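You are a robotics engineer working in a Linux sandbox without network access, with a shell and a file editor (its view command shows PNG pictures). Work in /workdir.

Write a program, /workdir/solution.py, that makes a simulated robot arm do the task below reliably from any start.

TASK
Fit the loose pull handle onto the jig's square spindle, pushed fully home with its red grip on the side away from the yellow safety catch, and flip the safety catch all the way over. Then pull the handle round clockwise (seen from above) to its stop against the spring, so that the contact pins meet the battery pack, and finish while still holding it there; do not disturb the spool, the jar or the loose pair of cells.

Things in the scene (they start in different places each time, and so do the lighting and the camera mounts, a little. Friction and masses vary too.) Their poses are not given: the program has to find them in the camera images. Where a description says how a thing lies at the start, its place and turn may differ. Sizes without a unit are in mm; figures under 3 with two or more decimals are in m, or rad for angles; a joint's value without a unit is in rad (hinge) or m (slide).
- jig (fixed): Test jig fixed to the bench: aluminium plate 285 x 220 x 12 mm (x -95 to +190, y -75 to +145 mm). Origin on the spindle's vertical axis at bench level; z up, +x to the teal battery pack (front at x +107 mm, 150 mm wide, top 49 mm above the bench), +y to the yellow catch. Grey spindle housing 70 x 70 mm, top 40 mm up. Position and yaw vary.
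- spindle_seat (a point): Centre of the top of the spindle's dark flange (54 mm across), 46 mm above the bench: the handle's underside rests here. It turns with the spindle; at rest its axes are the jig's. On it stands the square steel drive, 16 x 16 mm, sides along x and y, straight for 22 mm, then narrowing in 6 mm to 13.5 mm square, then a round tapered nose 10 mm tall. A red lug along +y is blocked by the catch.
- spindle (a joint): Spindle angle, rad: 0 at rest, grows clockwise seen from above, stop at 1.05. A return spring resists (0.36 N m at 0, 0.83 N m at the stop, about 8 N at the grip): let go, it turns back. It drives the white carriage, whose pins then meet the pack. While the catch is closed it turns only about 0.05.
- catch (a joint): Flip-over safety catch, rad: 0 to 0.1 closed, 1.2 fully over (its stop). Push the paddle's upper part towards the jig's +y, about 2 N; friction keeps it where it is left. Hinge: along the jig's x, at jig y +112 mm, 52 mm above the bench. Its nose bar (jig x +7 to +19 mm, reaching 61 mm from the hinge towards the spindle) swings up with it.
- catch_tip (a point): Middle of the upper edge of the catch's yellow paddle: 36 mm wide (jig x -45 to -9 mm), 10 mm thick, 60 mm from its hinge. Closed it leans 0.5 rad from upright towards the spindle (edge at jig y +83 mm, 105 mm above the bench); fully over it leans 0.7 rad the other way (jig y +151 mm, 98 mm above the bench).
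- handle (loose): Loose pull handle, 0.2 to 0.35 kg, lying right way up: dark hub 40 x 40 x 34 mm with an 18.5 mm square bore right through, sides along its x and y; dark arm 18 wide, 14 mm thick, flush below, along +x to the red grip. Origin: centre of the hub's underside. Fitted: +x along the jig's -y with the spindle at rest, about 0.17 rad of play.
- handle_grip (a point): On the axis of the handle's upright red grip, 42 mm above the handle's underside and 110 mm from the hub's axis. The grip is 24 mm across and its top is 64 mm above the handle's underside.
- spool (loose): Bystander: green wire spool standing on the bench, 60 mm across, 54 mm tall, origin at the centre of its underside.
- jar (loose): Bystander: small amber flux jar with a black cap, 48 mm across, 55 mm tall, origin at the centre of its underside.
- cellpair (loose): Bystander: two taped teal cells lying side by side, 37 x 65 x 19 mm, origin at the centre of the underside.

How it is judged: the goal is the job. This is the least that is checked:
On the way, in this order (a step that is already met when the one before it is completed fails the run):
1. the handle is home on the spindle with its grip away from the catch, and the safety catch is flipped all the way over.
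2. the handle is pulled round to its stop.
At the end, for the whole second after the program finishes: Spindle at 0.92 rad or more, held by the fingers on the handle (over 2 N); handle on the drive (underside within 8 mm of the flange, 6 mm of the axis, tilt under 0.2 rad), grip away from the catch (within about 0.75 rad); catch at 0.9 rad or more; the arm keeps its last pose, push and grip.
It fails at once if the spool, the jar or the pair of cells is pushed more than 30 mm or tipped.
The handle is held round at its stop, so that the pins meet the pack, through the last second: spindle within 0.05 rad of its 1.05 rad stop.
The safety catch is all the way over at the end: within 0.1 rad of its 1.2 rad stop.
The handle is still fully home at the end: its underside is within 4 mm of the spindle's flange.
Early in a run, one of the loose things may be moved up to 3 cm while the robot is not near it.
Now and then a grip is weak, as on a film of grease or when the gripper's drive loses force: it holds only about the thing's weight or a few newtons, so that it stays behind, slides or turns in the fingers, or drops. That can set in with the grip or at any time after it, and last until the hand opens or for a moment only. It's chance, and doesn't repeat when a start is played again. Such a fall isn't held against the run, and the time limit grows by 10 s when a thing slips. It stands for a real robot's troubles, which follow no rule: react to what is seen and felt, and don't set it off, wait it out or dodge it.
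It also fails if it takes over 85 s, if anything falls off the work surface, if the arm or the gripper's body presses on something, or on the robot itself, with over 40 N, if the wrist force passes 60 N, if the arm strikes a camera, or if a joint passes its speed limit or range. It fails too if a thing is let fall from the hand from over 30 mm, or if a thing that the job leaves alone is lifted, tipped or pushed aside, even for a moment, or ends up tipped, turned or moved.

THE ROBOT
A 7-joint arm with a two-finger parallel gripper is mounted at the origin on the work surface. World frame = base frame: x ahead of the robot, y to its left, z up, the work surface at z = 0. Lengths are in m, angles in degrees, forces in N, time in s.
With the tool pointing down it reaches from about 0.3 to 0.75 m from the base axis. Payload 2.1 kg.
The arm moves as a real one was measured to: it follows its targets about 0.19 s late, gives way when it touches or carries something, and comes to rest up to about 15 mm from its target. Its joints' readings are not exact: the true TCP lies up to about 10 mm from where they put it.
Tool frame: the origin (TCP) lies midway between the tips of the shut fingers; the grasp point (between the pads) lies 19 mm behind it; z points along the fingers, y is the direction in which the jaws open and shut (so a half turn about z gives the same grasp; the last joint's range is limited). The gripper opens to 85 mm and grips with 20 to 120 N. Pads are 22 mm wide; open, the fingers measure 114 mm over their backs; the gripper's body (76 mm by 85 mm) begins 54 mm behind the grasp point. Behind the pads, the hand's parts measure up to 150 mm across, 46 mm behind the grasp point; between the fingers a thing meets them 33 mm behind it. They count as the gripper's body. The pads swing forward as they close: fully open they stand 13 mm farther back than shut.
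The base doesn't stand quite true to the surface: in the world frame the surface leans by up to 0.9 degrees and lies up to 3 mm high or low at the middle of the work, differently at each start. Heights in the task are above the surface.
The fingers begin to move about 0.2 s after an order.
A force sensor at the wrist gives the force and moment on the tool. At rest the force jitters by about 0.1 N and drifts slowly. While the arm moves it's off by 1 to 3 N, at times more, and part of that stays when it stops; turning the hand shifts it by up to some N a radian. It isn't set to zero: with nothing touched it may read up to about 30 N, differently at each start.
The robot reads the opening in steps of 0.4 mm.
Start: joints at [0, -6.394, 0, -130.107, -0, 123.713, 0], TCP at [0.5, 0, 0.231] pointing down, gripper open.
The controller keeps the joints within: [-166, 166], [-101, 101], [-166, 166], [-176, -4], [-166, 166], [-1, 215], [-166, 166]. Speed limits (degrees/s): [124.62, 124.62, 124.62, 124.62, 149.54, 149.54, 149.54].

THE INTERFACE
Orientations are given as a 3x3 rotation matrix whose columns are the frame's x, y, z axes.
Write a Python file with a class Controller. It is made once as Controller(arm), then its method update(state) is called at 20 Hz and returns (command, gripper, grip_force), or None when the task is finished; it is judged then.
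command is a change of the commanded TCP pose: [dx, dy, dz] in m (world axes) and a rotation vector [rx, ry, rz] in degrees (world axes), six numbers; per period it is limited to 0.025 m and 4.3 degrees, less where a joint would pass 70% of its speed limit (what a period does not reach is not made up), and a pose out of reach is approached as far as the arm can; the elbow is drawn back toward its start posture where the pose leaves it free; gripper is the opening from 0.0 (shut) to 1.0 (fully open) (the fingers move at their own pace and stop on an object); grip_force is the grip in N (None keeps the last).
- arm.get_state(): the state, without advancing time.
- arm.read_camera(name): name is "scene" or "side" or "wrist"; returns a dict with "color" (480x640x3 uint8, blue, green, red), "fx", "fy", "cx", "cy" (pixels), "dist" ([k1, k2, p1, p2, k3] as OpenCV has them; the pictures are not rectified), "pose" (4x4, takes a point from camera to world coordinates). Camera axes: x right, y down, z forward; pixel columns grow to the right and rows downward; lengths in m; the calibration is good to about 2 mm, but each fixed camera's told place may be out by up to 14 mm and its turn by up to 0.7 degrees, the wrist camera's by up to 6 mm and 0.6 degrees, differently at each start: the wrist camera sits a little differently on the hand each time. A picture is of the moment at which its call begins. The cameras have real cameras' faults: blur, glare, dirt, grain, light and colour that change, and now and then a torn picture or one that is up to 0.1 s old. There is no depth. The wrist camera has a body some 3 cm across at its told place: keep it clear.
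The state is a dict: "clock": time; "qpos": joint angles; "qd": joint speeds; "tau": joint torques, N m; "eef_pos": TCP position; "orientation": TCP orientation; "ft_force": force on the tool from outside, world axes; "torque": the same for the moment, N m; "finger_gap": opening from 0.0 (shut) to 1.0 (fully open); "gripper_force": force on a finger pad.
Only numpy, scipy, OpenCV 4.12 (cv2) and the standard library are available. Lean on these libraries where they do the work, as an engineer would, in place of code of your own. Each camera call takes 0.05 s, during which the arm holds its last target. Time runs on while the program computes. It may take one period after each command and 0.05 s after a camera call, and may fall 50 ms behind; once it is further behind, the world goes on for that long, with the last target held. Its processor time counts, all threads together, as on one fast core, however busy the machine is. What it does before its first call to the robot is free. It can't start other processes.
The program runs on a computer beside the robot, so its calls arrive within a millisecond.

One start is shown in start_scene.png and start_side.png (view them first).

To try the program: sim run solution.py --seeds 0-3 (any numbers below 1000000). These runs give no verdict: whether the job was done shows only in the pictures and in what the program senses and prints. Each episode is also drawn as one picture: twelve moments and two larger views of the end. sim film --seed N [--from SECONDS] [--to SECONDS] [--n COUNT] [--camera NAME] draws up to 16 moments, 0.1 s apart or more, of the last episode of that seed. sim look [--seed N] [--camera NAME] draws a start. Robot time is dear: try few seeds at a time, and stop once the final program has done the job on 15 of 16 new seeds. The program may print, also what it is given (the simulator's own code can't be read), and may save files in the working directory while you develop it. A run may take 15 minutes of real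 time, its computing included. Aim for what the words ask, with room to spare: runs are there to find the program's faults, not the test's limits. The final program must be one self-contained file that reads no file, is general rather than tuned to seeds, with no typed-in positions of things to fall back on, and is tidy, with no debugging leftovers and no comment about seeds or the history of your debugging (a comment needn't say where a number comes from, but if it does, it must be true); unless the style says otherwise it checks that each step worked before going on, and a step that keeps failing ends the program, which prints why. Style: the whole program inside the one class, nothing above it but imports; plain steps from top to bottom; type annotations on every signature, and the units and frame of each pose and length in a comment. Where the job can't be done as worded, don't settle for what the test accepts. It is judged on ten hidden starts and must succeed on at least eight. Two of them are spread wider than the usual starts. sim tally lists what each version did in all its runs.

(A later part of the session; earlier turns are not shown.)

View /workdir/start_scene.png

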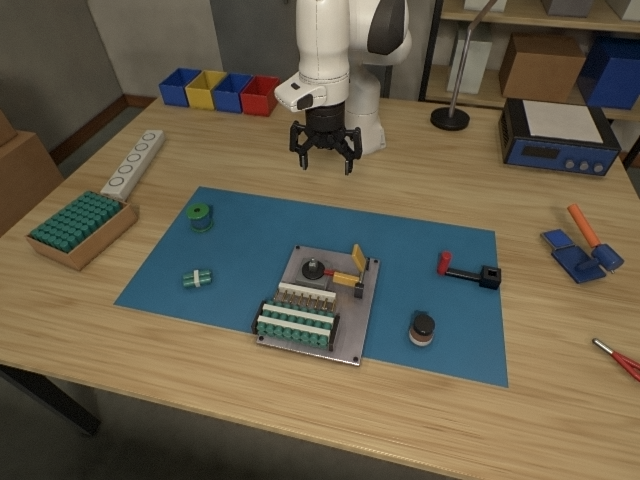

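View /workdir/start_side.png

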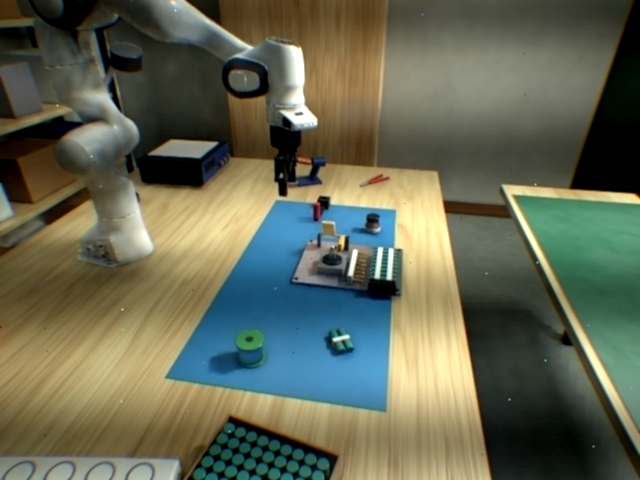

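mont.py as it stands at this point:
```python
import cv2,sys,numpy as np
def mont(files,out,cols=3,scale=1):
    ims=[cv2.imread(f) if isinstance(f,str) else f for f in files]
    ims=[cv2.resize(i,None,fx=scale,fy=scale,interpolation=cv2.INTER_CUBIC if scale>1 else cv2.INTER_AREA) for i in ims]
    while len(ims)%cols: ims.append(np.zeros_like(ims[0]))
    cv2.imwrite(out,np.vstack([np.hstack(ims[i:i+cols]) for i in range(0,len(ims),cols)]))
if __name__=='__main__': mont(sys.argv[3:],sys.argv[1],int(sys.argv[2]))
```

```bash
cd /workdir; cat > solution.py <<'E'
from collections import deque
from typing import Any, Callable, Generator, Optional

import cv2
import numpy as np
from scipy.optimize import least_squares
from scipy.spatial.transform import Rotation


class Controller:
    """Fits the pull handle, flips the safety catch and holds the handle at its stop.

    Units: m, rad, N, s, unless a comment says mm or px. A pose is a 4x4 matrix from the named frame to the
    world, unless a comment names another parent. The "hand" frame is the tool frame turned half a turn about
    its x axis: origin at the TCP, z up when the fingers point down, wrist camera on its -x side.
    The steps are generators that yield one arm command per control period.
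    """

    Steps = Generator[np.ndarray, None, Any]
    Part = tuple[str, np.ndarray, np.ndarray]  # kind, pose in the thing's frame, half sizes (m)
    Patch = tuple[str, list, list]  # colour, points that have it, points that lack it (mm, thing's frame)

    PERIOD = 0.05  # s
    LAG = 4  # periods by which the arm trails its target
    TRIM_GAIN = 0.12  # share of the tracking error corrected per period
    WRIST_RANGE = np.radians(160)  # usable turn of the hand from the radial direction
    STROKE = 0.085  # m, full opening of the jaws
    FINGER_ROW = 295  # px, the fingers fill the wrist picture below this row
    TRAVEL_Z = 0.15  # m, world height of the TCP at which hand and handle clear everything
    SEAT_Z = 0.046  # m, jig frame: top of the flange
    DRIVE_HEIGHT = 0.038  # m, spindle's tip above the flange
    CARRY_X = 0.044  # m, handle frame: where the arm is gripped, near the centre of mass
    GRIP_X = 0.110  # m, handle frame: axis of the red grip
    CATCH_STOP = 1.2  # rad
    PULL_STOP = 1.05 + 0.17  # rad, the spindle's travel and the handle's play on the drive
    TRIES = 4

    def __init__(self, arm: Any) -> None:
        self.arm = arm
        self.state: dict = arm.get_state()
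        self.targets = deque([self.hand()] * (self.LAG + 1), maxlen=self.LAG + 1)  # latest hand targets
        self.opening = self.STROKE  # m, ordered gap between the pads
        self.grip_force = 40.0  # N
        self.jig = np.eye(4)  # pose of the jig, set by survey()
        self.handle = np.eye(4)  # pose of the handle, set by survey()
        self.catch = 0.0  # rad, angle of the safety catch
        self.job = self.run()

    def update(self, state: dict) -> Optional[tuple[np.ndarray, float, float]]:
        self.state = state
        try:
            return next(self.job), self.opening / self.STROKE, self.grip_force
        except StopIteration:
            print("Done: the handle is held at its stop.")
        except RuntimeError as reason:
            print(f"Stopped: {reason}.")
        return None

    # ------------------------------------------------------------------ the job

    def run(self) -> Steps:
        yield from self.insist("find the jig", self.find_jig)
        yield from self.insist("fit the handle", self.fit_handle)
        yield from self.insist("flip the catch", self.flip_catch)
        yield from self.insist("pull the handle to its stop", self.pull_handle)

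    def insist(self, what: str, step: Callable[[], Steps]) -> Steps:
        """Repeats a step, which returns None when it worked and the reason when it did not."""
        for _ in range(self.TRIES):
            fault = yield from step()
            if fault is None:
                return
            print(f"{self.state['clock']:.1f} s: could not {what}: {fault}.")
        raise RuntimeError(f"could not {what} in {self.TRIES} tries")

    def find_jig(self) -> Steps:
        self.jig = self.survey(self.jig_patches())
        self.handle = self.survey(self.handle_patches())
        yield from self.travel(self.level(self.jig) @ self.pose(0.03, -0.02, 0.19, yaw=-np.pi / 2))
        if not self.see_jig(self.picture("wrist"), reach=0.05):
            return "the wrist camera does not confirm it"
        return None

    def fit_handle(self) -> Steps:
        if not (yield from self.find_handle()):
            return "it is not to be seen"
        if not self.handle_on_spindle():
            held = yield from self.pick_handle()
            if held is None:
                return "it did not stay in the fingers"
            fault = yield from self.place_handle(held)
            if fault is not None:
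                return fault
        return (yield from self.seat_handle())

    def find_handle(self) -> Steps:
        """Looks at the handle from above, hand turned as it will grip. Returns whether it was found."""
        self.opening = 0.044
        for attempt in range(3):
            if attempt == 1:
                self.handle = self.survey(self.handle_patches())
            view = self.carry_grasp(self.level(self.handle)) @ self.pose(x=0.05)
            view[2, 3] = self.TRAVEL_Z + 0.04 * attempt
            yield from self.travel(view)
            if self.see_handle(self.picture("wrist"), reach=0.07):
                return True
        return False

    def pick_handle(self) -> Steps:
        """Lifts the handle by its arm. Returns its pose in the hand frame, or None if it is not held."""
        grasp = self.carry_grasp(self.level(self.handle))
        yield from self.move(grasp @ self.pose(z=0.08))
        yield from self.move(grasp @ self.pose(z=0.016), speed=0.15, settle=0.0015)
        yield from self.push(-grasp[:3, 2], 0.03, force=4.0, speed=0.02)
        grasp[2, 3] = self.hand()[2, 3] + 0.004  # the pads swing forward as they close
        yield from self.move(grasp, settle=0.001)
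        yield from self.close(force=90.0)
        held = np.linalg.inv(self.hand()) @ self.handle
        held[1, 3] = 0.0
        if self.holds(0.018):
            grasp[2, 3] += 0.025
            yield from self.move(grasp, speed=0.1, settle=0.003)
            held = self.see_held(self.picture("wrist"), held)
        if held is None or not self.holds(0.018):
            yield from self.let_go(0.044)
            return None
        return held

    def place_handle(self, held: np.ndarray) -> Steps:
        """Puts the handle (pose `held` in the hand frame) on the spindle and lets go. Returns a fault or None."""
        view = self.level(self.seat() @ np.linalg.inv(held))
        view[:3, 3] = self.jig[:3, 3] + view[:3, :3] @ [0.085, 0.0, 0.0]
        view[2, 3] = self.jig[2, 3] + 0.125
        yield from self.travel(view, speed=0.25, stop=lambda: not self.holds(0.018))
        for _ in range(3):
            if not self.holds(0.018):
                self.handle = self.level(self.hand() @ held)
                self.handle[2, 3] = self.jig[2, 3]
                yield from self.let_go(0.044)
                return "it slipped out of the fingers"
            picture = self.picture("wrist")
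            seen = self.see_held(picture, held)
            held = held if seen is None else seen
            if not self.see_jig(picture, reach=0.015, handle=self.hand() @ held):
                continue
            home = self.seat() @ np.linalg.inv(held)
            up = self.jig[:3, 2]
            yield from self.move(self.shifted(home, up * (self.DRIVE_HEIGHT + 0.012)), speed=0.12, settle=0.0007)
            yield from self.push(-up, self.DRIVE_HEIGHT + 0.03, force=10.0, speed=0.03, steer=0.02)
            short = (self.hand()[:3, 3] - home[:3, 3]) @ up
            print("short", short)
            if short < 0.018:
                self.handle = self.hand() @ held
                yield from self.let_go(0.04)
                return None
            yield from self.move(self.shifted(self.hand(), up * 0.03), speed=0.1)
            yield from self.move(view, speed=0.12, settle=0.003)
        raise RuntimeError("the handle does not go onto the spindle")

    def seat_handle(self) -> Steps:
        """Checks that the handle is home, and presses its hub down if it is not. Returns a fault or None."""
        for _ in range(3):
            yield from self.travel(self.level(self.jig) @ self.pose(0.0, -0.09, 0.16, yaw=-np.pi / 2))
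            picture = self.picture("wrist")
            if not (self.see_handle(picture, reach=0.02) and self.handle_on_spindle()):
                return "it is not on the spindle"
            self.see_jig(picture, reach=0.015, handle=self.handle)
            height = (np.linalg.inv(self.seat()) @ self.handle)[2, 3]
            print("height", height)
            if height < 0.003:
                return None
            self.opening = 0.022
            yield from self.move(self.seat() @ self.pose(z=height + 0.05), settle=0.002)
            yield from self.push(-self.jig[:3, 2], height + 0.04, force=15.0, speed=0.03)
        return "it does not go fully home"

    def flip_catch(self) -> Steps:
        self.opening = 0.0
        start = self.jig @ self.pose(-0.029, 0.05, 0.088, yaw=-np.pi / 2)  # fingertips in front of the paddle
        yield from self.move(self.shifted(start, [0.0, 0.0, 0.05]))
        yield from self.move(start, speed=0.12, settle=0.002)
        yield from self.push(self.jig[:3, 1], 0.05, force=15.0, speed=0.06)
        yield from self.push(self.jig[:3, 1], 0.05, force=8.0, speed=0.03)
        yield from self.move(self.shifted(self.hand(), [0.0, 0.0, 0.02] - 0.01 * self.jig[:3, 1]))
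        yield from self.travel(self.level(self.jig) @ self.pose(-0.01, 0.06, 0.16, yaw=-np.pi / 2))
        self.see_catch(self.picture("wrist"))
        print("catch", self.catch)
        if self.catch < self.CATCH_STOP - 0.07:
            return f"it stands at {self.catch:.2f} rad"
        return None

    def pull_handle(self) -> Steps:
        self.opening = 0.055
        first = self.handle
        yield from self.travel(self.level(self.jig) @ self.pose(0.0, -0.02, 0.16, yaw=np.pi / 2))
        if not (self.see_handle(self.picture("wrist"), reach=0.02)):
            return "the handle is not to be seen"
        # The camera's mounting error cancels between two views taken half a turn apart.
        axis = self.seat()
        axis[:2, 3] = (first[:2, 3] + self.handle[:2, 3]) / 2
        angle = -self.yaw(np.linalg.inv(axis) @ self.handle)

        def on_grip(turn: float) -> np.ndarray:
            """Hand pose on the red grip, jaws across the pull, with the handle `turn` rad clockwise."""
            return axis @ self.pose(yaw=-turn) @ self.pose(self.GRIP_X, 0.0, 0.032, yaw=np.pi)

        yield from self.move(on_grip(angle) @ self.pose(z=0.055))
        yield from self.move(on_grip(angle), speed=0.12, settle=0.0015)
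        yield from self.close(force=40.0)
        zero = self.state["ft_force"].copy(), self.state["torque"].copy()
        while angle < self.PULL_STOP + 0.5 and self.holds(0.024):
            lever = self.hand()[:3, 3] - axis[:3, 3]
            moment = (np.cross(lever, self.state["ft_force"] - zero[0]) + self.state["torque"] - zero[1])[2]
            if moment > 1.8:
                break
            angle += (0.45 if angle < self.PULL_STOP - 0.1 else 0.15) * self.PERIOD
            yield self.command(on_grip(angle), trim=np.zeros(6))
        yield from self.wait(0.5)
        reached = -np.arctan2(*(np.linalg.inv(axis) @ self.hand())[1::-1, 3])
        print("reached", reached, angle)
        return None

    # ------------------------------------------------------------------ where things belong

    def seat(self) -> np.ndarray:
        """Pose of the fitted handle with the spindle at rest."""
        return self.jig @ self.pose(z=self.SEAT_Z, yaw=-np.pi / 2)

    def handle_on_spindle(self) -> bool:
        relative = np.linalg.inv(self.seat()) @ self.handle
        return np.hypot(*relative[:2, 3]) < 0.015 and 0.03 > relative[2, 3] > -0.015 and abs(self.yaw(relative)) < 0.4

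    def carry_grasp(self, handle: np.ndarray) -> np.ndarray:
        """Hand pose across the handle's arm, with the camera over the hub if the wrist can turn that far."""
        grasp = handle @ self.pose(x=self.CARRY_X)
        return grasp if abs(self.wrist_turn(grasp)) < self.WRIST_RANGE else grasp @ self.pose(yaw=np.pi)

    # ------------------------------------------------------------------ moving

    def hand(self) -> np.ndarray:
        """Measured pose of the hand."""
        hand = np.eye(4)
        hand[:3, :3] = np.asarray(self.state["orientation"]) * [1, -1, -1]
        hand[:3, 3] = self.state["eef_pos"]
        return hand

    def command(self, target: np.ndarray, trim: np.ndarray = np.ones(6)) -> np.ndarray:
        """Order that advances to the hand pose `target` and works off the tracking error, weighted by `trim`."""
        error = self.difference(self.targets[-self.LAG - 1], self.hand())
        step = self.difference(target, self.targets[-1]) + self.TRIM_GAIN * trim * error
        self.targets.append(target)
        return np.r_[step[:3], np.degrees(step[3:])]

    def wait(self, seconds: float) -> Steps:
        for _ in range(round(seconds / self.PERIOD)):
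            yield self.command(self.targets[-1], trim=np.zeros(6))

    def move(self, goal: np.ndarray, speed: float = 0.3, settle: Optional[float] = None,
             stop: Callable[[], bool] = lambda: False) -> Steps:
        """Straight move to the hand pose `goal`; with `settle` (m), waits until the hand rests that near it."""
        ends = [np.r_[p[:3, 3], np.arctan2(p[1, 3], p[0, 3]) + self.wrist_turn(p),
                      Rotation.from_matrix(p[:3, :3]).as_euler("ZYX")[1:]] for p in (self.targets[-1], goal)]
        way = ends[1] - ends[0]
        cruise = max(np.linalg.norm(way[:3]) / speed, np.linalg.norm(way[3:]) / 1.35)  # s at full speed
        periods = max(2, int(np.ceil(cruise / self.PERIOD)))
        pace = np.convolve(np.ones(periods), np.ones(min(periods, 6)))
        for share in np.cumsum(pace) / pace.sum():
            if stop():
                return
            yield self.command(self.pose(*(ends[0] + share * way)))
        if settle is not None:
            for _ in range(30):
                before = self.hand()
                yield self.command(goal)
                error, motion = self.difference(goal, self.hand()), self.difference(self.hand(), before)
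                if np.linalg.norm(error[:3]) < settle and np.linalg.norm(motion[:3]) < 0.0003:
                    break

    def travel(self, goal: np.ndarray, speed: float = 0.35, stop: Callable[[], bool] = lambda: False) -> Steps:
        """Rises clear of everything, goes to the hand pose `goal` and stands still for a picture."""
        rise = min(self.TRAVEL_Z, goal[2, 3]) - self.targets[-1][2, 3]
        if rise > 0.01:
            yield from self.move(self.shifted(self.targets[-1], [0.0, 0.0, rise]), speed, stop=stop)
        yield from self.move(goal, speed, stop=stop)
        for _ in range(6):
            yield self.command(self.targets[-1])
        yield from self.wait(0.2)

    def push(self, direction: np.ndarray, distance: float, force: float, speed: float, steer: float = 1.0) -> Steps:
        """Advances along a world direction until it meets `force`. Returns whether it did.

        The hand holds its line for the first `steer` m, and gives way sideways after that.
        """
        zero = self.state["ft_force"].copy()
        start = self.targets[-1]
        for gone in np.arange(0.0, distance, speed * self.PERIOD):
            if (zero - self.state["ft_force"]) @ direction > force:
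                return True
            trim = np.r_[(1 - np.abs(direction)) * (gone < steer), np.ones(3)]
            yield self.command(self.shifted(start, direction * gone), trim)
        return False

    def close(self, force: float) -> Steps:
        self.opening, self.grip_force = 0.0, force
        yield from self.wait(0.4)
        for _ in range(30):
            gap = self.state["finger_gap"]
            yield from self.wait(0.1)
            if gap - self.state["finger_gap"] < 0.003:
                break

    def let_go(self, opening: float) -> Steps:
        self.opening = opening
        yield from self.wait(0.55)

    def holds(self, width: float) -> bool:
        """Whether the jaws stand at about `width` (m)."""
        return abs(self.state["finger_gap"] * self.STROKE - width) < 0.005

    # ------------------------------------------------------------------ seeing

    def picture(self, camera: str) -> dict:
        """Undistorted median of three frames, with its 3x4 projection from the world and the camera's place."""
        frames = [self.arm.read_camera(camera) for _ in range(3)]
        a, b, c = (frame["color"] for frame in frames)
        median = np.maximum(np.minimum(a, b), np.minimum(np.maximum(a, b), c))
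        told = frames[1]
        lens = np.array([[told["fx"], 0, told["cx"]], [0, told["fy"], told["cy"]], [0, 0, 1]])
        image = cv2.undistort(median, lens, np.asarray(told["dist"]))
        image = image[:self.FINGER_ROW] if camera == "wrist" else image
        self.state = self.arm.get_state()
        return {"image": cv2.GaussianBlur(image.astype(np.float32), (0, 0), 0.7),
                "projection": lens @ np.linalg.inv(told["pose"])[:3], "eye": told["pose"][:3, 3]}

    def survey(self, patches: list[Patch]) -> np.ndarray:
        """Rough pose of a thing anywhere in reach, from the fixed camera that shows it best."""
        turns = np.radians(np.arange(-180, 180, 10))
        found = [self.search(self.picture(camera), patches, np.array([0.52, 0.0, 0.0]), (0.28, 0.5), 0.006, turns)
                 for camera in ("scene", "side")]
        return max(found, key=lambda match: match[1])[0]

    def see_jig(self, picture: dict, reach: float, handle: Optional[np.ndarray] = None) -> bool:
        """Updates the jig's pose from a wrist picture, searching `reach` m round where it was."""
        turns = self.yaw(self.jig) + np.linspace(-5, 5, 11) * reach * (reach > 0.02)
        guess, _ = self.search(picture, self.jig_patches(), self.jig[:3, 3], (reach, reach), 0.002, np.unique(turns))
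        guess[:3, :3] = self.pose(yaw=self.yaw(guess) - self.yaw(self.jig))[:3, :3] @ self.jig[:3, :3]
        parts = self.jig_parts()
        if handle is not None:
            parts += [("cover", np.linalg.inv(guess) @ handle @ place, half + 0.003)
                      for _, place, half in self.handle_parts()]
        pose, quality = self.align(picture, parts, guess, tilt=0.005)
        if quality > 0.5:
            self.jig = pose
        return quality > 0.5

    def see_handle(self, picture: dict, reach: float) -> bool:
        """Updates the handle's pose from a wrist picture, searching `reach` m round where it was."""
        turns = self.yaw(self.handle) + np.radians(np.arange(-40, 41, 4))
        guess, _ = self.search(picture, self.handle_patches(), self.handle[:3, 3], (reach, reach), 0.002, turns)
        pose, quality = self.align(picture, self.handle_parts(), guess, tilt=0.01)
        if quality > 0.5:
            self.handle = pose
        return quality > 0.5

    def see_held(self, picture: dict, held: np.ndarray) -> Optional[np.ndarray]:
        """The handle's pose in the hand frame, starting from the estimate `held`; None if it is not there."""
        pose, quality = self.align(picture, self.handle_parts(), self.hand() @ held, tilt=0.01,
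                                   spans=(24, 16, 10, 6, 4, 3, 2))
        return np.linalg.inv(self.hand()) @ pose if quality > 0.5 else None

    def see_catch(self, picture: dict) -> None:
        """Updates the catch's angle to the one whose outline best matches the yellow in a wrist picture."""
        yellow = self.colour_maps(picture["image"])["yellow"]
        corners = np.array(list(np.ndindex(2, 2, 2))) * 2 - 1
        angles, scores = np.arange(0.0, 1.4, 0.02), []
        for angle in angles:
            mask = np.zeros_like(yellow)
            for _, place, half in self.catch_parts(angle):
                pixels = self.project(picture, self.jig @ place, corners * half)
                cv2.fillConvexPoly(mask, cv2.convexHull(pixels.round().astype(np.int32)), 1.0)
            scores.append(np.vdot(mask, yellow - 0.4))
        self.catch = float(angles[np.argmax(scores)])

    @staticmethod
    def colour_maps(image: np.ndarray) -> dict[str, np.ndarray]:
        """How red, yellow, teal and dark each pixel is, from 0 to 1."""
        blue, green, red = cv2.split(image)
        value = np.maximum(np.maximum(blue, green), red) + 10
        maps = {"red": ((red - np.maximum(green, blue) - np.abs(green - blue)) / value - 0.05) / 0.25,
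                "yellow": ((np.minimum(red, green) - blue) / value - 0.2) / 0.2,
                "teal": np.minimum((green - red) / 0.25, (green - blue) / 0.06) / value,
                "dark": (0.9 - value / np.median(value[::4, ::4])) / 0.45}
        return {name: np.clip(level, 0, 1) for name, level in maps.items()}

    def search(self, picture: dict, patches: list[Patch], centre: np.ndarray, reach: tuple[float, float],
               cell: float, turns: np.ndarray) -> tuple[np.ndarray, float]:
        """Level pose at which a thing's colours match best, and its score from 0 to 1.

        Tries every yaw in `turns` on a grid of `cell` m that spans `reach` (m, world x and y) round `centre`.
        """
        maps = self.colour_maps(picture["image"])
        size = tuple(int(2 * r / cell) + 1 for r in reach)
        corner = centre - [*reach, 0.0]
        best, best_score = self.pose(*centre), 0.0
        for turn in turns:
            origin = self.pose(*corner, yaw=turn)
            score = np.zeros(size[::-1], np.float32)
            for colour, inside, outside in patches:
                contrast = np.zeros_like(score)
                for points, sign in ((inside, 1), (outside, -1)):
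                    for point in self.apply(origin, np.array(points) / 1000):
                        warp = picture["projection"] @ np.c_[[cell, 0, 0, 0], [0, cell, 0, 0], [*point, 1]]
                        contrast += sign / len(points) * cv2.warpPerspective(
                            maps[colour], warp, size, flags=cv2.INTER_NEAREST | cv2.WARP_INVERSE_MAP)
                score += np.sqrt(np.maximum(contrast, 0)) / len(patches)
            _, peak, _, cells = cv2.minMaxLoc(cv2.blur(score, (3, 3)))
            if peak > best_score:
                best, best_score = self.shifted(origin, np.r_[cells, 0] * cell), peak
        return best, best_score

    def align(self, picture: dict, parts: list[Part], guess: np.ndarray, tilt: float,
              spans: tuple[int, ...] = (10, 7, 5, 3, 2, 2)) -> tuple[np.ndarray, float]:
        """Refines a pose until the thing's outline lies on the picture's edges, looking `spans` px to each side.

        `tilt` (rad) weighs how far it may lean from `guess`. Also returns the share of the outline that matches.
        """
        leeway = np.array([0.004, 0.004, 0.003, 0.05, tilt, tilt])
        change = np.zeros(6)
        for span in spans:
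            pose = guess @ self.pose(*change)
            points, tangents = self.outline(parts, self.apply(np.linalg.inv(pose), picture["eye"]))
            pixels = self.project(picture, pose, points)
            along = self.project(picture, pose, points + 0.001 * tangents) - pixels
            along /= np.linalg.norm(along, axis=1, keepdims=True)
            shown = np.all((pixels > 8) & (pixels < np.array(picture["image"].shape[1::-1]) - 8), axis=1)
            if shown.sum() < 25:
                return guess, 0.0
            points, pixels, along = points[shown], pixels[shown], along[shown]
            normals = along[:, ::-1] * [1, -1]
            offsets, weights = self.nearest_edges(picture["image"], pixels, along, normals, span)
            edges = pixels + offsets[:, None] * normals

            def misses(trial: np.ndarray) -> np.ndarray:
                return np.sum((self.project(picture, guess @ self.pose(*trial), points) - edges) * normals, axis=1)

            for _ in range(2):
                trust = weights / np.hypot(1, misses(change) / (0.3 * span))
                change = least_squares(lambda trial: np.r_[trust * misses(trial), trial / leeway], change,
                                       x_scale=leeway, method="lm", xtol=1e-3, ftol=1e-3).x
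        return guess @ self.pose(*change), float(np.mean((np.abs(misses(change)) < 1.2) & (weights > 0.3)))

    @staticmethod
    def nearest_edges(image: np.ndarray, pixels: np.ndarray, along: np.ndarray, normals: np.ndarray,
                      span: int) -> tuple[np.ndarray, np.ndarray]:
        """Offset (px) along each normal to the most telling edge within `span` px, and its weight from 0 to 1."""
        offsets = np.arange(-span - 1, span + 1.1, 0.5)
        lines = pixels[:, None] + offsets[:, None] * normals[:, None]
        profiles = sum(cv2.remap(image, (lines + side * along[:, None]).astype(np.float32), None, cv2.INTER_LINEAR,
                                 borderMode=cv2.BORDER_REPLICATE) for side in (-1.5, 0, 1.5)) / 3
        slope = np.linalg.norm(np.sqrt(profiles[:, 2:]) - np.sqrt(profiles[:, :-2]), axis=2)
        before, middle, after, offsets = slope[:, :-2], slope[:, 1:-1], slope[:, 2:], offsets[2:-2]
        peaks = middle * (middle > before) * (middle >= after)
        pick = np.arange(len(pixels)), np.argmax(peaks * np.exp(-0.5 * (offsets / span) ** 2), axis=1)
        between = (after - before)[pick] / np.maximum((2 * middle - before - after)[pick], 1e-6)
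        return offsets[pick[1]] + 0.25 * np.clip(between, -1, 1), np.minimum(peaks[pick], 1.0)

    def outline(self, parts: list[Part], eye: np.ndarray) -> tuple[np.ndarray, np.ndarray]:
        """Points and tangents of the parts' outlines that can be seen from `eye`, all in the thing's frame."""
        points, tangents = [], []
        for kind, place, half in parts:
            view = self.apply(np.linalg.inv(place), eye)
            lines = []  # centre, direction and half length of each straight edge
            if kind == "box":
                for axis, *sides in np.ndindex(3, 2, 2):
                    signs = np.roll([0, 2 * sides[0] - 1, 2 * sides[1] - 1], axis)
                    if np.sum((signs * view > half)[signs != 0]) == 1:
                        lines.append((signs * half, np.eye(3)[axis], half[axis]))
            elif kind == "post":
                facing = np.arctan2(view[1], view[0])
                turns = np.linspace(0, 2 * np.pi, int(half[0] / 0.0004), endpoint=False)
                rim = np.c_[np.cos(turns), np.sin(turns), np.ones_like(turns)]
                points.append(self.apply(place, rim * half))
                tangents.append(np.cross([0, 0, 1], rim) @ place[:3, :3].T)
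                if np.hypot(*view[:2]) > 2 * half[0]:
                    for turn in facing + np.array([-1, 1]) * np.arccos(half[0] / np.hypot(*view[:2])):
                        lines.append((half * [np.cos(turn), np.sin(turn), 0], np.eye(3)[2], half[2]))
            for centre, direction, length in lines:
                steps = np.arange(0.002 - length, length - 0.001, max(0.003, length / 20))[:, None]
                points.append(self.apply(place, centre + steps * direction))
                tangents.append(np.ones_like(steps) * (place[:3, :3] @ direction))
        points, tangents = np.vstack(points), np.vstack(tangents)
        hidden = np.zeros(len(points), bool)
        for kind, place, half in parts:
            core = half * ([0.7, 0.7, 1] if kind == "post" else 1) - 0.0003
            if core.min() > 0:
                start = self.apply(np.linalg.inv(place), eye)
                rays = self.apply(np.linalg.inv(place), points) - start + 1e-12
                crossings = np.sort([(-core - start) / rays, (core - start) / rays], axis=0)
                hidden |= crossings[0].max(axis=1) < np.minimum(crossings[1].min(axis=1), 1)
        return points[~hidden], tangents[~hidden]

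    # ------------------------------------------------------------------ what things look like

    def part(self, kind: str, x: tuple[float, float], y: tuple[float, float], z: tuple[float, float],
             frame: np.ndarray = np.eye(4)) -> Part:
        """A "box", an upright round "post" or a "cover" that only hides others, from its extents in mm."""
        extents = np.array([x, y, z]) / 1000
        return kind, frame @ self.pose(*extents.mean(axis=1)), np.diff(extents).ravel() / 2

    def jig_parts(self) -> list[Part]:
        """Shape of the jig, mm in the jig frame."""
        return [self.part("box", (-95, 190), (-75, 145), (0, 12)),  # plate
                self.part("box", (-35, 35), (-35, 35), (12, 40)),  # housing
                self.part("post", (-27, 27), (-27, 27), (40, 46)),  # flange
                self.part("cover", (-8, 8), (-8, 8), (46, 84)),  # drive
                self.part("box", (-4, 4), (27, 62), (41, 48)),  # lug
                self.part("cover", (46, 90), (-68, 68), (12, 46)),  # carriage
                self.part("cover", (102, 175), (-86, 86), (0, 48.5)),  # pack
                self.part("box", (119, 133), (-75, 75), (49, 49.4)),  # tapes on the pack
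                self.part("box", (147, 161), (-75, 75), (49, 49.4)),
                self.part("cover", (-60, 35), (100, 124), (12, 62)),  # hinge
                *[("cover", place, half + 0.003) for _, place, half in self.catch_parts(self.catch)]]

    def catch_parts(self, angle: float) -> list[Part]:
        """Paddle and nose bar in the jig frame, mm from the hinge, with the catch at `angle`."""
        hinge = self.pose(0.0, 0.112, 0.052, roll=-angle)
        return [self.part("box", (-45, -9), (-5, 5), (6, 60), hinge @ self.pose(roll=0.5)),
                self.part("box", (7, 19), (-61, -4), (-12, 4), hinge)]

    def handle_parts(self) -> list[Part]:
        """Shape of the handle, mm in the handle frame."""
        return [self.part("box", (-20, 20), (-20, 20), (0, 34)),  # hub
                self.part("box", (-9.25, 9.25), (-9.25, 9.25), (34, 34.1)),  # mouth of the bore
                self.part("box", (19, 110), (-9, 9), (0, 14)),  # arm
                self.part("post", (98, 122), (-12, 12), (14, 64))]  # grip

    @staticmethod
    def jig_patches() -> list[Patch]:
        """Colours of the jig with the catch closed, mm in the jig frame."""
        ring = [(np.cos(turn), np.sin(turn)) for turn in np.arange(8) * np.pi / 4 + 0.4]
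        return [("teal", [(x, y, 47) for x in (112, 140, 167) for y in (-64, 0, 64)],
                 [(140, -95, 47), (140, 95, 47), (80, 0, 40)]),
                ("dark", [(22 * c, 22 * s, 46) for c, s in ring], [(33 * c, 33 * s, 42) for c, s in ring]),
                ("red", [(0, 33, 47), (0, 45, 47), (0, 57, 47)], [(-14, 45, 47), (14, 45, 47), (0, 15, 47)]),
                ("yellow", [(13, 60, 54), (13, 90, 54), (-17, 90, 92), (-37, 90, 92)], [(40, 75, 54), (-65, 90, 92)])]

    @staticmethod
    def handle_patches() -> list[Patch]:
        """Colours of the handle, mm in the handle frame."""
        return [("red", [(110, 0, 28), (110, 0, 45), (110, 7, 62), (110, -7, 62), (103, 0, 62), (117, 0, 62)],
                 [(110, 28, 45), (110, -28, 45), (140, 0, 60), (75, 0, 10)]),
                ("dark", [(x, y, 32) for x in (-15, 15) for y in (-15, 15)],
                 [(-32, 0, 20), (0, 32, 20), (0, -32, 20)]),
                ("dark", [(x, 0, 12) for x in (35, 55, 75, 90)],
                 [(x, y, 10) for x in (45, 75) for y in (-20, 20)])]

    # ------------------------------------------------------------------ geometry

    @staticmethod
    def pose(x: float = 0.0, y: float = 0.0, z: float = 0.0, yaw: float = 0.0, pitch: float = 0.0,
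             roll: float = 0.0) -> np.ndarray:
        pose = np.eye(4)
        pose[:3, :3] = Rotation.from_euler("ZYX", [yaw, pitch, roll]).as_matrix()
        pose[:3, 3] = x, y, z
        return pose

    @staticmethod
    def yaw(pose: np.ndarray) -> float:
        return float(np.arctan2(pose[1, 0], pose[0, 0]))

    def level(self, pose: np.ndarray) -> np.ndarray:
        """The same place and yaw without any tilt."""
        return self.pose(*pose[:3, 3], yaw=self.yaw(pose))

    def shifted(self, pose: np.ndarray, offset: Any) -> np.ndarray:
        """The pose moved by `offset` (m, world axes)."""
        return self.pose(*offset) @ pose

    def wrist_turn(self, hand: np.ndarray) -> float:
        """Yaw of a hand pose from the radial direction, which is what the last joint has to turn."""
        return self.yaw(self.pose(yaw=-np.arctan2(hand[1, 3], hand[0, 3])) @ hand)

    @staticmethod
    def difference(pose: np.ndarray, other: np.ndarray) -> np.ndarray:
        """Shift (m) and rotation vector (rad), world axes, that take `other` to `pose`."""
        return np.r_[pose[:3, 3] - other[:3, 3], Rotation.from_matrix(pose[:3, :3] @ other[:3, :3].T).as_rotvec()]

    @staticmethod
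    def apply(pose: np.ndarray, points: np.ndarray) -> np.ndarray:
        return points @ pose[:3, :3].T + pose[:3, 3]

    def project(self, picture: dict, pose: np.ndarray, points: np.ndarray) -> np.ndarray:
        """Pixels (column, row) of points given in the frame `pose`."""
        rays = self.apply(picture["projection"] @ pose, points)
        return rays[:, :2] / rays[:, 2:]
E
cat > off.py <<'E'
import pickle,numpy as np,cv2,time
from solution import Controller
from mont import mont
from scipy.spatial.transform import Rotation as Rot
np.set_printoptions(precision=1,suppress=True,linewidth=170)
class Arm:
    def __init__(s,st): s.st=st; s.c={}
    def get_state(s): return s.st
    def read_camera(s,n): return s.c[n]
def fmt(T): return np.r_[T[:3,3]*1000,Rot.from_matrix(T[:3,:3]).as_euler('ZYX',degrees=True)]
def draw(C,pic,items,sc=1):
    im=cv2.resize(pic['image'].astype(np.uint8),None,fx=sc,fy=sc,interpolation=cv2.INTER_CUBIC)
    for T,parts,col in items:
        P,_=C.outline(parts,C.apply(np.linalg.inv(T),pic['eye']))
        for u in C.project(pic,T,P): cv2.circle(im,tuple(int(v) for v in np.round((u+.5)*sc-.5)),sc//2,col,-1)
    return im
if __name__=='__main__':
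    log,sh=pickle.load(open('data/probe_0.pkl','rb'))
    A=Arm(sh[0][2]);C=Controller(A)
    ims=[]
    turns=np.radians(np.arange(-180,180,10))
    for f,i in [(f'pics/look_{k}.png',0) for k in range(1,9)]+[('start_scene.png',0),('pics/look_10.png',1),('start_side.png',1)]:
        A.c['scene']=dict(sh[i][1],color=cv2.imread(f));pic=C.picture('scene');t=time.process_time()
        J,sj=C.search(pic,C.jig_patches(),np.array([.52,0,0]),(.28,.5),.006,turns)
        H,s2=C.search(pic,C.handle_patches(),np.array([.52,0,0]),(.28,.5),.006,turns)
        print(f,fmt(J)[[0,1,3]],round(sj,2),fmt(H)[[0,1,3]],round(s2,2),time.process_time()-t)
        ims.append(draw(C,pic,[(J,C.jig_parts(),(255,0,255)),(H,C.handle_parts(),(0,255,255))])[150:420])
    mont(ims,'m.png',3)
    ims=[]
    for n,c,s in sh[2:10]:
        A.c['wrist']=c;pic=C.picture('wrist');C.jig=C.pose(.55,.05,0,-.2);C.handle=C.pose(.62,-.26,0,1.7);t=time.process_time()
        a=C.see_jig(pic,.05);b=C.see_handle(pic,.07);C.see_catch(pic);print(a,fmt(C.jig),b,fmt(C.handle),C.catch,time.process_time()-t);C.catch=0
        ims.append(draw(C,pic,[(C.jig,C.jig_parts(),(255,0,255)),(C.handle,C.handle_parts(),(0,255,255))],2))
    mont(ims,'m2.png',2)
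E
python3 off.py
```

View /workdir/m.png

View /workdir/m2.png

```text
pics/look_1.png [510.  64. -20.] 0.68 [ 630. -218.  100.] 0.69 0.9987081820000001
pics/look_2.png [444. 130.  20.] 0.45 [ 594. -290.  -90.] 0.74 1.001052301
pics/look_3.png [414. -80. -10.] 0.65 [ 522. -242. -170.] 0.72 1.0035592179999995
pics/look_4.png [546. -50.   0.] 0.6 [ 552. -278.  170.] 0.79 0.8890840940000002
pics/look_5.png [ 684. -500. -120.] 0.33 [ 546. -176.  -80.] 0.72 0.9134168569999996
pics/look_6.png [426.  76. -10.] 0.67 [420. 364. 120.] 0.78 0.8712781760000006
pics/look_7.png [528.  -8.   0.] 0.4 [ 462.  424. -140.] 0.7 0.9660452370000012
pics/look_8.png [534.  40. -10.] 0.63 [ 510. -242.   90.] 0.7 0.9056844220000002
start_scene.png [600.  -8.   0.] 0.72 [ 504.  400. -100.] 0.7 0.8489833579999999
pics/look_10.png [522.  64. -20.] 0.53 [ 636. -242.  100.] 0.6 0.9012235099999995
start_side.png [606. -20.   0.] 0.51 [ 516.  418. -100.] 0.6 0.9022708910000006
True [537.3  60.5   7.9 -16.7   0.2  -0.1] False [ 620.  -260.     0.    97.4    0.     0. ] 0.0 0.5271392639999988
True [538.1  57.5   7.8 -16.9   0.2  -0.1] True [ 649.3 -232.3    4.6   96.1   -0.1   -0. ] 0.02 0.5530751949999999
False [550.   50.    0.  -11.5   0.    0. ] False [ 620.  -260.     0.    97.4    0.     0. ] 0.0 0.44028700500000006
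False [550.   50.    0.  -11.5   0.    0. ] True [ 643.1 -236.2    5.8   96.     0.4   -0.2] 0.0 0.38572235200000016
True [533.3  66.6  10.6 -16.9  -0.7   0.5] False [ 620.  -260.     0.    97.4    0.     0. ] 0.0 0.5754439040000019
True [537.   62.2   7.6 -16.6  -0.1   0.3] False [ 620.  -260.     0.    97.4    0.     0. ] 0.02 0.5772489169999986
True [536.7  62.    9.4 -16.9  -0.6  -0.1] False [ 620.  -260.     0.    97.4    0.     0. ] 0.02 0.4816246330000027
True [534.4  57.4  10.1 -16.7  -0.2   0.2] False [ 620.  -260.     0.    97.4    0.     0. ] 0.06 0.3131131489999994
```

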